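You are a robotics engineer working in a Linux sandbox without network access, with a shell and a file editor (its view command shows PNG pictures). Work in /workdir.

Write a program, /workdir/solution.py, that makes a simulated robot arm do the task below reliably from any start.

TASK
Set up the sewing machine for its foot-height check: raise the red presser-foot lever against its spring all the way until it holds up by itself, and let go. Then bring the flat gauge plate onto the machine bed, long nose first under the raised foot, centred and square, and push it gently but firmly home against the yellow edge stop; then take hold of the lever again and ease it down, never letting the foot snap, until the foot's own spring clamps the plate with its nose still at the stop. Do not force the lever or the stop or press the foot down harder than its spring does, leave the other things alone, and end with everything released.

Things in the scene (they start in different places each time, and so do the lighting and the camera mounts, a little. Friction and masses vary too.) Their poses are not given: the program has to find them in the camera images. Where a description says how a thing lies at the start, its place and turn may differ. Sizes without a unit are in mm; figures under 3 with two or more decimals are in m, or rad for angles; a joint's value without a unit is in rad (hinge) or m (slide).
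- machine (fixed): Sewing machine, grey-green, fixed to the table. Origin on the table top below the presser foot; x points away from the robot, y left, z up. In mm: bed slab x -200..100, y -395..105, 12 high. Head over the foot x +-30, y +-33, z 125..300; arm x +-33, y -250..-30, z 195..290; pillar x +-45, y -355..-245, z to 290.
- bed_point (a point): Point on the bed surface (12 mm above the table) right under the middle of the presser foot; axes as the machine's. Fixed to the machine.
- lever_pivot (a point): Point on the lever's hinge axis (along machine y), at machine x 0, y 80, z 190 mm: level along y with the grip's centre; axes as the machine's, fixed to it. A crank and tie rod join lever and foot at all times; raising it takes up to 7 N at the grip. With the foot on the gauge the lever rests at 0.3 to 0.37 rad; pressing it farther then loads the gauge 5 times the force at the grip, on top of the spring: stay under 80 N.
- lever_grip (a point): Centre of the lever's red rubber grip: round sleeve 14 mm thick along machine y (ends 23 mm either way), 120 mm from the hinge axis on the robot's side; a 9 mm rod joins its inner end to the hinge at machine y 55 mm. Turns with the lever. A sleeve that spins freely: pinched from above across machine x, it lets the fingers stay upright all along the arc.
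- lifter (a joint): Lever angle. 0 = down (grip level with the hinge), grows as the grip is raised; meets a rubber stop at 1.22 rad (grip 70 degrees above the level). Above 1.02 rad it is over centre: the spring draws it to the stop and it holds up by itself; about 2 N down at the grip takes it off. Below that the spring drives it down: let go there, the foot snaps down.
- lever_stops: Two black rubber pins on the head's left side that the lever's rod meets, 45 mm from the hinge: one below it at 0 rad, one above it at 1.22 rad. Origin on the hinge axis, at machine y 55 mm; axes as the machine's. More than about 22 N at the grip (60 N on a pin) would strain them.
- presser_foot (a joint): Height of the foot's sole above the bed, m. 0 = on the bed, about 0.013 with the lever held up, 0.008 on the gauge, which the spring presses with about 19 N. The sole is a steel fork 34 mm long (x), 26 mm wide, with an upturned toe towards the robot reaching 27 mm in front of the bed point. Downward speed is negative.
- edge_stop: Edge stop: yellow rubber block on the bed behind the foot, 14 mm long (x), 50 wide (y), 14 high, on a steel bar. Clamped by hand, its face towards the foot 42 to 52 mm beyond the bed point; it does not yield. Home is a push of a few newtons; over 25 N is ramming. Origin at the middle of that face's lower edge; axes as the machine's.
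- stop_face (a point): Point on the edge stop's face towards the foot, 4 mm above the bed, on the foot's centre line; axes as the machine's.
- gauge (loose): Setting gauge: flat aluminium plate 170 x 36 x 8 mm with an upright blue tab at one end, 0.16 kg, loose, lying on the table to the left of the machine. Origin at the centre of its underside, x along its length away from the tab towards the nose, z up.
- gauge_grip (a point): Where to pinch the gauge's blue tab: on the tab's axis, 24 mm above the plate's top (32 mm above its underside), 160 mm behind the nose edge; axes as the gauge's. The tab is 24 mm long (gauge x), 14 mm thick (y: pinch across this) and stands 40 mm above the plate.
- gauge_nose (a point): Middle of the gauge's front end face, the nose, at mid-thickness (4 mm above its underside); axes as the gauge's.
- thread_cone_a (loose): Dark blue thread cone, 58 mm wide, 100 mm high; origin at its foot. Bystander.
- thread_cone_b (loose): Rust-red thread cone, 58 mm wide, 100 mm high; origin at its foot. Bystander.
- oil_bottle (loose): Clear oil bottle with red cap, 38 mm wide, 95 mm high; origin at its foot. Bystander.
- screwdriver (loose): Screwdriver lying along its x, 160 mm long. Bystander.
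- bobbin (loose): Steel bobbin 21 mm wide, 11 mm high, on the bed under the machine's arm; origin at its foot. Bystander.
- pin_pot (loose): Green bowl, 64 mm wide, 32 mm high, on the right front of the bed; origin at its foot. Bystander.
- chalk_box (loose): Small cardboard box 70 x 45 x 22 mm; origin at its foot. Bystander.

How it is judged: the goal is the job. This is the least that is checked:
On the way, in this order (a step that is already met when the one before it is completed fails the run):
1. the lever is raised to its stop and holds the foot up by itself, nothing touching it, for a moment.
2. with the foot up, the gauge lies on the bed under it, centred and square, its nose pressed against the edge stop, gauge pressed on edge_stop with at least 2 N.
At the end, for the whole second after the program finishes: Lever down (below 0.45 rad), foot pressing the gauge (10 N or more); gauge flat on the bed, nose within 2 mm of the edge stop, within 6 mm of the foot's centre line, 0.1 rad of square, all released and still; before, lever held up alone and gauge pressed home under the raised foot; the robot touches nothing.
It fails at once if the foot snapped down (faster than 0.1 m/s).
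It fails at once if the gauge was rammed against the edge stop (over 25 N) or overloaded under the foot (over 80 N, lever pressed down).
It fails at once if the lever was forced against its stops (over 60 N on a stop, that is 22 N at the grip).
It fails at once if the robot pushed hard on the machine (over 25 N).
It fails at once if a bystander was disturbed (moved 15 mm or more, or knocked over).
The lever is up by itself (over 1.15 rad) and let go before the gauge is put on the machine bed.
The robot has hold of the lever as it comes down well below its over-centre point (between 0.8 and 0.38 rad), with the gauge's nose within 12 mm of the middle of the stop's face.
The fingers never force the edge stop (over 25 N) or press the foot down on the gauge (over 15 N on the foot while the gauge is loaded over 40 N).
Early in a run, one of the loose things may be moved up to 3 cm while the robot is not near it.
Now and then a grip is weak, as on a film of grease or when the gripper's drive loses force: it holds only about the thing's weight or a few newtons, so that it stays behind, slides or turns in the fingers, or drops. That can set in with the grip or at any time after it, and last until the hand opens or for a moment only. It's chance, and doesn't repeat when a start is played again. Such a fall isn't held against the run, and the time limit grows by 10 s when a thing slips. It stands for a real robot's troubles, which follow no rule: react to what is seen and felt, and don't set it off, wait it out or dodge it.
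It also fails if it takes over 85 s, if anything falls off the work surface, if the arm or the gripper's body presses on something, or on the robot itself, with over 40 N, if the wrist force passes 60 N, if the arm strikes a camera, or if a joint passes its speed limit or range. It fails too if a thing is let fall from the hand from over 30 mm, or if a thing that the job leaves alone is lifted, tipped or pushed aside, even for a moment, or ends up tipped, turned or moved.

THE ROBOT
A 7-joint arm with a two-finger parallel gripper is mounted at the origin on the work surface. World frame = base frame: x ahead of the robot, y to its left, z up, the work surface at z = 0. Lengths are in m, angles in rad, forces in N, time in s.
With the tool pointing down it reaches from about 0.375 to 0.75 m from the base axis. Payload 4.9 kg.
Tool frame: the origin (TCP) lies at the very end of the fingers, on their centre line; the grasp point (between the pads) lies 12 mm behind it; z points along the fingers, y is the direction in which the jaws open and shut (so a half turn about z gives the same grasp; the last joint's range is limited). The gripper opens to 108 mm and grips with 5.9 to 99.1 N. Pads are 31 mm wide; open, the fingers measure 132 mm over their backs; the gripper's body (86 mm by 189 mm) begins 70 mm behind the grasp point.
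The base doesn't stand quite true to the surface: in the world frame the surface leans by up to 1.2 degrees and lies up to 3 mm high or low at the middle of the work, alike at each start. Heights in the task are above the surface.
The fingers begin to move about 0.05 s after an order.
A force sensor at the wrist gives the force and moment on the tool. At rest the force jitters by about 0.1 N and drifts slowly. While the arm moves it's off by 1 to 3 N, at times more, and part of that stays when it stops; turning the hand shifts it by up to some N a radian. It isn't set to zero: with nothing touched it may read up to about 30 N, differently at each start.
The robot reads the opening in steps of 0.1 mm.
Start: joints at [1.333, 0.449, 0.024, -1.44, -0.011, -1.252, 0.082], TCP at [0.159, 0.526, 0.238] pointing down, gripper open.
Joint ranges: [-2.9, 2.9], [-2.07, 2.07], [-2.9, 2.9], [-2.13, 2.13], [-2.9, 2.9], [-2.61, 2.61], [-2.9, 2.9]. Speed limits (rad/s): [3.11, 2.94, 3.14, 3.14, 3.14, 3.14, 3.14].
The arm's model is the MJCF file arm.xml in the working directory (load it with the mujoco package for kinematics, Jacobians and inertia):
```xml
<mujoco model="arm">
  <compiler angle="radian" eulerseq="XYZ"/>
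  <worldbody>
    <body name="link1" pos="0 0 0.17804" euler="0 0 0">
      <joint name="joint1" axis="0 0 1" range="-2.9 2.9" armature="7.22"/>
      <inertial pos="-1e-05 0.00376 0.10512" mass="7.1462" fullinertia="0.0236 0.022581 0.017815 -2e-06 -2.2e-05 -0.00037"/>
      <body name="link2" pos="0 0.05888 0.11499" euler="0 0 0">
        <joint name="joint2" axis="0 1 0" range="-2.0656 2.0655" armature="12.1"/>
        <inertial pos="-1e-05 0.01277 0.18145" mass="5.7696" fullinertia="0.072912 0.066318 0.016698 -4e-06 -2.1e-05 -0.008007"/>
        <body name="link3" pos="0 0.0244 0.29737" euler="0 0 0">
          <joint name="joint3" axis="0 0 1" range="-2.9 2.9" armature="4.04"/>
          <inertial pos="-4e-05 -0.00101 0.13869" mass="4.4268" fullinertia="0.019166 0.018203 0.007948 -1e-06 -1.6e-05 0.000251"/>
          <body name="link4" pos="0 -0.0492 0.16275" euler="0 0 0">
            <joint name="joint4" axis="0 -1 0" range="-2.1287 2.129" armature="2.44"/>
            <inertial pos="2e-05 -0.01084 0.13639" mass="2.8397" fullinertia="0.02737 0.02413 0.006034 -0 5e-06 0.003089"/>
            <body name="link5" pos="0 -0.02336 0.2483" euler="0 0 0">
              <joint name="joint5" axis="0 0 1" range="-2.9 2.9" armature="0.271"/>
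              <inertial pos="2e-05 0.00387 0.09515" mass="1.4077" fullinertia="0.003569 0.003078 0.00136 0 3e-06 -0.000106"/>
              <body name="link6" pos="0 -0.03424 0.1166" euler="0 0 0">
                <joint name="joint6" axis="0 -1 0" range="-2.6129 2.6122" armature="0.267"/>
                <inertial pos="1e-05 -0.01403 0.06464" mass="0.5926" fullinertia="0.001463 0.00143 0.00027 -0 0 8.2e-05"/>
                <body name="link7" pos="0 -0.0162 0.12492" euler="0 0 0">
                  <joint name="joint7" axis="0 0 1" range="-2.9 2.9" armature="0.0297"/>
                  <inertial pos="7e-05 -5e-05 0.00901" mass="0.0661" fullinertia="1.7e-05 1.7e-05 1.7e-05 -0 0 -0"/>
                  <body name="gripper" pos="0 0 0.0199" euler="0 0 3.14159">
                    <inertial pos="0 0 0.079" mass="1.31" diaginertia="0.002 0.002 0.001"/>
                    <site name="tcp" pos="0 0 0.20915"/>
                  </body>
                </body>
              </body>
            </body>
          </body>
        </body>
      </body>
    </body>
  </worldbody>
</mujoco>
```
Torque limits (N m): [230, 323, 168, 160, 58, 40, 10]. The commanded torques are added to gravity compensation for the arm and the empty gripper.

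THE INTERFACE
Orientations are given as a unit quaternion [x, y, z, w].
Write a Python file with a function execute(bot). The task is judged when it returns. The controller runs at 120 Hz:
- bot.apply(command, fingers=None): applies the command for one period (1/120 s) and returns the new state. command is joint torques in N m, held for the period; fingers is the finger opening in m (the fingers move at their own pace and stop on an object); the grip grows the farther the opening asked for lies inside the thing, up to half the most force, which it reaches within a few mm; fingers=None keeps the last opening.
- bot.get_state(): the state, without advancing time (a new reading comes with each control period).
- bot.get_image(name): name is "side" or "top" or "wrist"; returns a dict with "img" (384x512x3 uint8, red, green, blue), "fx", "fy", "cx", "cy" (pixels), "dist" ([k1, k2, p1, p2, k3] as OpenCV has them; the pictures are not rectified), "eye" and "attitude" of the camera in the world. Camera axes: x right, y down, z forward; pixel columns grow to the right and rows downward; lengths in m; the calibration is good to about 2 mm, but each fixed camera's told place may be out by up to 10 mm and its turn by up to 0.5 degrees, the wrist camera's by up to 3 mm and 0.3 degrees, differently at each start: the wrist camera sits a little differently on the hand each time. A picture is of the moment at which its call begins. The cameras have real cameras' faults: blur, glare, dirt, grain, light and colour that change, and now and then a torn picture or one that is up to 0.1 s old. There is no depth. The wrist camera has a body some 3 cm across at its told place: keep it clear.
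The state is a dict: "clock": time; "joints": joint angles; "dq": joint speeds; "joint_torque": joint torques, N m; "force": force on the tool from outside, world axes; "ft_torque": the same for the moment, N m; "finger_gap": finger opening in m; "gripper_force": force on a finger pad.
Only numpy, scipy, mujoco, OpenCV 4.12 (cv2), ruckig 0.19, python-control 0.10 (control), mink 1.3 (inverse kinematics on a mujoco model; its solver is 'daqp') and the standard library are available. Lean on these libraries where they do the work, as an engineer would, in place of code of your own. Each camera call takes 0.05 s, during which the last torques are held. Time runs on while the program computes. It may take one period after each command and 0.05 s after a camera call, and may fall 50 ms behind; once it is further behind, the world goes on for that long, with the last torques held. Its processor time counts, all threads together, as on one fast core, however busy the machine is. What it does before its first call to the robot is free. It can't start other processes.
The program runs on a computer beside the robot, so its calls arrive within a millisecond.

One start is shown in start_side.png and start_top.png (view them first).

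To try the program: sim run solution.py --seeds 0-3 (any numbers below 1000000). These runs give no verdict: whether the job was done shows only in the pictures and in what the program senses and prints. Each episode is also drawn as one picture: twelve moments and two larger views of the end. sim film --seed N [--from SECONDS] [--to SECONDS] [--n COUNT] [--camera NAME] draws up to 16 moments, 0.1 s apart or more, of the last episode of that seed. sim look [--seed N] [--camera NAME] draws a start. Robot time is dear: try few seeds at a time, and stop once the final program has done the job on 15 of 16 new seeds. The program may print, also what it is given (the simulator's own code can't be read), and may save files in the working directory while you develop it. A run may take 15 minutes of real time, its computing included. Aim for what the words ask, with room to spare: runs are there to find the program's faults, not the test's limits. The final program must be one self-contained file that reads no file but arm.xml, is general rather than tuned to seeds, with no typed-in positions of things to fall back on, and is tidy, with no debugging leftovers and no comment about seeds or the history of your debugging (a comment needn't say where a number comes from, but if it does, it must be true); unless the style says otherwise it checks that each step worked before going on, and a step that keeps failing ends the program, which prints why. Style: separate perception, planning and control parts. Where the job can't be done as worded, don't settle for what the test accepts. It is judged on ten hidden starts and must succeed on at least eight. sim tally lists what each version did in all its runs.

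```bash
cd /workdir; ls -la; sim --help; nproc; python -V
```

View /workdir/start_side.png

View /workdir/start_top.png

```text
total 512
drwxr-xr-x  3 agent agent   4096 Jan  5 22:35 .
drwxr-xr-x 23 root  root    4096 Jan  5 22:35 ..
-rw-r--r--  1 agent agent   2417 Jan  1  1970 arm.xml
drwxr-xr-x  2 agent agent   4096 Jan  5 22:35 pics
-rw-r--r--  1 agent agent 239329 Jan  1  1970 start_side.png
-rw-r--r--  1 agent agent 263160 Jan  1  1970 start_top.png
usage: sim [-h] {run,look,film,tally} ...

positional arguments:
  {run,look,film,tally}

options:
  -h, --help            show this help message and exit
4
Python 3.13.15
```

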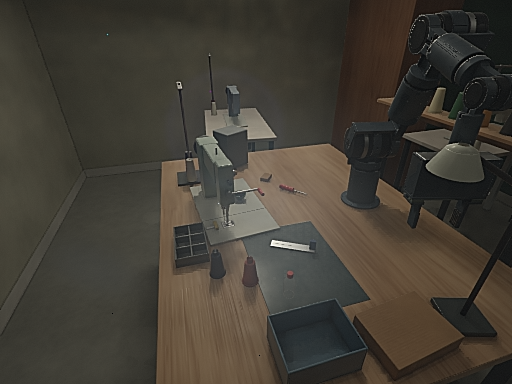

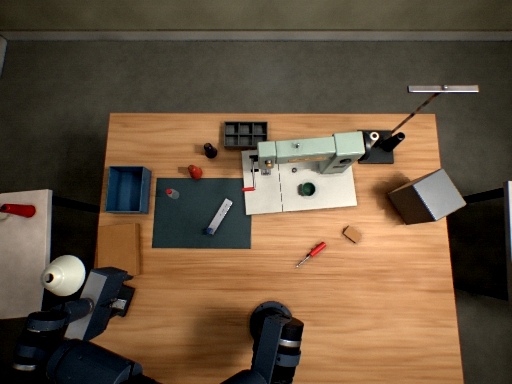

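```bash
cd /workdir; for c in run look film tally; do sim $c --help; done; ls pics
cat > probe.py <<'E'
import numpy as np, cv2, pickle
def execute(bot):
    s=bot.get_state(); print(s)
    d={}
    for n in ['side','top','wrist']:
        im=bot.get_image(n); d[n]=im
        print(n,{k:v for k,v in im.items() if k!='img'})
    import time
    pickle.dump((s,d),open('d0_%d.pkl'%(abs(d['top']['eye'][0])*1e6),'wb'))
E
sim run probe.py --seeds 0-3; ls . pics
```

```text
usage: sim run [-h] [--seeds SEEDS] [--film] program

positional arguments:
  program

options:
  -h, --help     show this help message and exit
  --seeds SEEDS
  --film
usage: sim look [-h] [--seed SEED] [--camera CAMERA]

options:
  -h, --help       show this help message and exit
  --seed SEED
  --camera CAMERA
usage: sim film [-h] [--seed SEED] [--from START] [--to STOP] [--n N]
                [--camera CAMERA]

options:
  -h, --help       show this help message and exit
  --seed SEED
  --from START
  --to STOP
  --n N
  --camera CAMERA
usage: sim tally [-h] [program]

positional arguments:
  program

options:
  -h, --help  show this help message and exit
seed 0: ran (1.45 s)
  peaks (forces smoothed over 0.04 s; joint_speed as a share of its limit): {'wrist_N': 0.02, 'joint_speed': 0.0}
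  printed:
    {'clock': 0.0, 'joints': array([ 1.33317923,  0.44990377,  0.02436333, -1.44056515, -0.01105698,
           -1.25236759,  0.08162451]), 'dq': array([-2.24116342e-03, -9.29083280e-04, -1.84722299e-03, -7.30448039e-05,
            1.05229831e-03,  3.43255998e-03,  3.40020705e-04]), 'joint_torque': array([ 3.72575132e-01, -3.92148981e+01, -1.73616928e+00,  1.49352203e+01,
           -8.17130211e-01,  5.65119916e-02,  2.52971757e-02]), 'force': array([  3.40801863,   6.4169447 , -10.7398808 ]), 'ft_torque': array([ 0.16120662, -0.20477937, -0.07275214]), 'gripper_force': 0.0, 'finger_gap': 0.10759}
    side {'fx': 279.4773333333333, 'fy': 279.4773333333333, 'cx': 258.60400000000004, 'cy': 194.68933333333334, 'dist': array([0., 0., 0., 0., 0.]), 'eye': array([0.79687092, 1.00438132, 0.69217888]), 'attitude': array([ 0.10368055,  0.85836483, -0.49827436, -0.06467475])}
    top {'fx': 278.592, 'fy': 278.592, 'cx': 259.24399999999997, 'cy': 194.86, 'dist': array([0., 0., 0., 0., 0.]), 'eye': array([0.30500499, 0.06442372, 1.24698945]), 'attitude': array([-0.69342994,  0.71221655, -0.08350564,  0.07020906])}
    wrist {'fx': 214.81066666666666, 'fy': 214.81066666666666, 'cx': 255.5, 'cy': 191.5, 'dist': array([0., 0., 0., 0., 0.]), 'eye': array([0.1667419 , 0.60422401, 0.42614364]), 'attitude': array([ 0.98161229, -0.14528627, -0.01829507,  0.12245201])}
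seed 1: ran (1.45 s)
  peaks (forces smoothed over 0.04 s; joint_speed as a share of its limit): {'wrist_N': 0.02, 'joint_speed': 0.0}
  printed:
    {'clock': 0.0, 'joints': array([ 1.33319506,  0.44991828,  0.02434125, -1.44058091, -0.01105251,
           -1.25232572,  0.08159322]), 'dq': array([-0.00191561, -0.00010229,  0.00240028,  0.00185292,  0.00133176,
            0.00174267,  0.00097784]), 'joint_torque': array([ 3.76233397e-01, -3.91876772e+01, -1.72308317e+00,  1.49676238e+01,
           -7.92882120e-01,  6.69667497e-02,  2.48709686e-02]), 'force': array([ 0.91877095, -6.21247826, -2.77198718]), 'ft_torque': array([-0.067567  ,  0.01420916, -0.06801972]), 'gripper_force': 0.0, 'finger_gap': 0.10759}
    side {'fx': 279.4773333333333, 'fy': 279.4773333333333, 'cx': 258.60400000000004, 'cy': 194.68933333333334, 'dist': array([0., 0., 0., 0., 0.]), 'eye': array([0.79641315, 1.01856926, 0.70681283]), 'attitude': array([ 0.12540367,  0.85724007, -0.4964944 , -0.05391373])}
    top {'fx': 278.592, 'fy': 278.592, 'cx': 259.24399999999997, 'cy': 194.86, 'dist': array([0., 0., 0., 0., 0.]), 'eye': array([0.2823891, 0.076835 , 1.2644373]), 'attitude': array([-0.68866184,  0.71623195, -0.08348868,  0.07606774])}
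    wrist {'fx': 214.81066666666666, 'fy': 214.81066666666666, 'cx': 255.5, 'cy': 191.5, 'dist': array([0., 0., 0., 0., 0.]), 'eye': array([0.16673933, 0.60422507, 0.42614631]), 'attitude': array([ 0.98161229, -0.14528627, -0.01829507,  0.12245201])}
seed 2: ran (1.45 s)
  peaks (forces smoothed over 0.04 s; joint_speed as a share of its limit): {'wrist_N': 0.02, 'joint_speed': 0.0}
  printed:
    {'clock': 0.0, 'joints': array([ 1.33321637,  0.44991882,  0.02435144, -1.44056663, -0.01106973,
           -1.25231301,  0.08160377]), 'dq': array([ 0.00137294,  0.00078598,  0.00133074, -0.00169609,  0.00105693,
            0.00060671,  0.00028966]), 'joint_torque': array([ 3.72084056e-01, -3.92126629e+01, -1.76376706e+00,  1.49349234e+01,
           -8.09672737e-01,  5.83594398e-02, -4.14660308e-03]), 'force': array([-0.2560002 , -2.2892195 , -9.24196216]), 'ft_torque': array([ 0.07352547,  0.13247023, -0.03595339]), 'gripper_force': 0.0, 'finger_gap': 0.10759}
    side {'fx': 279.4773333333333, 'fy': 279.4773333333333, 'cx': 258.60400000000004, 'cy': 194.68933333333334, 'dist': array([0., 0., 0., 0., 0.]), 'eye': array([0.7935869 , 1.02538143, 0.72912895]), 'attitude': array([ 0.10243517,  0.8641002 , -0.49007223, -0.05164391])}
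    top {'fx': 278.592, 'fy': 278.592, 'cx': 259.24399999999997, 'cy': 194.86, 'dist': array([0., 0., 0., 0., 0.]), 'eye': array([0.29723563, 0.09205804, 1.27407125]), 'attitude': array([-0.66523999,  0.73799479, -0.09013447,  0.06852174])}
    wrist {'fx': 214.81066666666666, 'fy': 214.81066666666666, 'cx': 255.5, 'cy': 191.5, 'dist': array([0., 0., 0., 0., 0.]), 'eye': array([0.16672881, 0.60422421, 0.4261463 ]), 'attitude': array([ 0.98161231, -0.1452862 , -0.01829501,  0.122452  ])}
seed 3: ran (1.45 s)
  peaks (forces smoothed over 0.04 s; joint_speed as a share of its limit): {'wrist_N': 0.02, 'joint_speed': 0.0}
  printed:
    {'clock': 0.0, 'joints': array([ 1.33320101,  0.44991597,  0.02433562, -1.44056843, -0.0110312 ,
           -1.25233406,  0.08160877]), 'dq': array([ 2.10847709e-04,  1.22536213e-03, -4.42787877e-04, -1.17773334e-03,
           -2.16691543e-05, -1.30181027e-03, -6.67292925e-07]), 'joint_torque': array([ 3.99720432e-01, -3.92010387e+01, -1.74955529e+00,  1.49100637e+01,
           -8.10380433e-01,  7.41591717e-02,  3.05521007e-02]), 'force': array([3.05772167, 0.05657246, 0.42006559]), 'ft_torque': array([ 0.00183566, -0.04345396, -0.02590506]), 'gripper_force': 0.0, 'finger_gap': 0.10759}
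    side {'fx': 279.4773333333333, 'fy': 279.4773333333333, 'cx': 258.60400000000004, 'cy': 194.68933333333334, 'dist': array([0., 0., 0., 0., 0.]), 'eye': array([0.7763075 , 1.03211164, 0.69405607]), 'attitude': array([ 0.10619283,  0.85075153, -0.51136608, -0.05873374])}
    top {'fx': 278.592, 'fy': 278.592, 'cx': 259.24399999999997, 'cy': 194.86, 'dist': array([0., 0., 0., 0., 0.]), 'eye': array([0.30979735, 0.07551399, 1.27456147]), 'attitude': array([ 0.71248049, -0.69517828,  0.07178278, -0.06281678])}
    wrist {'fx': 214.81066666666666, 'fy': 214.81066666666666, 'cx': 255.5, 'cy': 191.5, 'dist': array([0., 0., 0., 0., 0.]), 'eye': array([0.16673781, 0.60422469, 0.42614575]), 'attitude': array([ 0.98161231, -0.1452862 , -0.01829501,  0.122452  ])}
4 run
.:
arm.xml
d0_282389.pkl
d0_297235.pkl
d0_305004.pkl
d0_309797.pkl
pics
probe.py
start_side.png
start_top.png

pics:
```

```bash
cd /workdir; cat > v.py <<'E'
import pickle,glob,cv2,numpy as np
T=[];S=[];W=[]
for f in ['305004','282389','297235','309797']:
    s,d=pickle.load(open(f'd0_{f}.pkl','rb'))
    T.append(cv2.resize(d['top']['img'][90:290,120:420],None,fx=3,fy=3,interpolation=cv2.INTER_CUBIC))
    S.append(cv2.resize(d['side']['img'][110:310,120:420],None,fx=3,fy=3,interpolation=cv2.INTER_CUBIC))
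    W.append(d['wrist']['img'])
for n,L in zip('TSW',(T,S,W)):
    cv2.imwrite(n+'.png',np.vstack([np.hstack(L[:2]),np.hstack(L[2:])])[...,::-1])
E
python v.py; sim look --seed 5; sim look --seed 5 --camera xx; ls pics
```

View /workdir/T.png

View /workdir/S.png

View /workdir/W.png

```text
picture: /workdir/pics/look_1.png
look_1.png
refused: cameras: side, top, wrist
```

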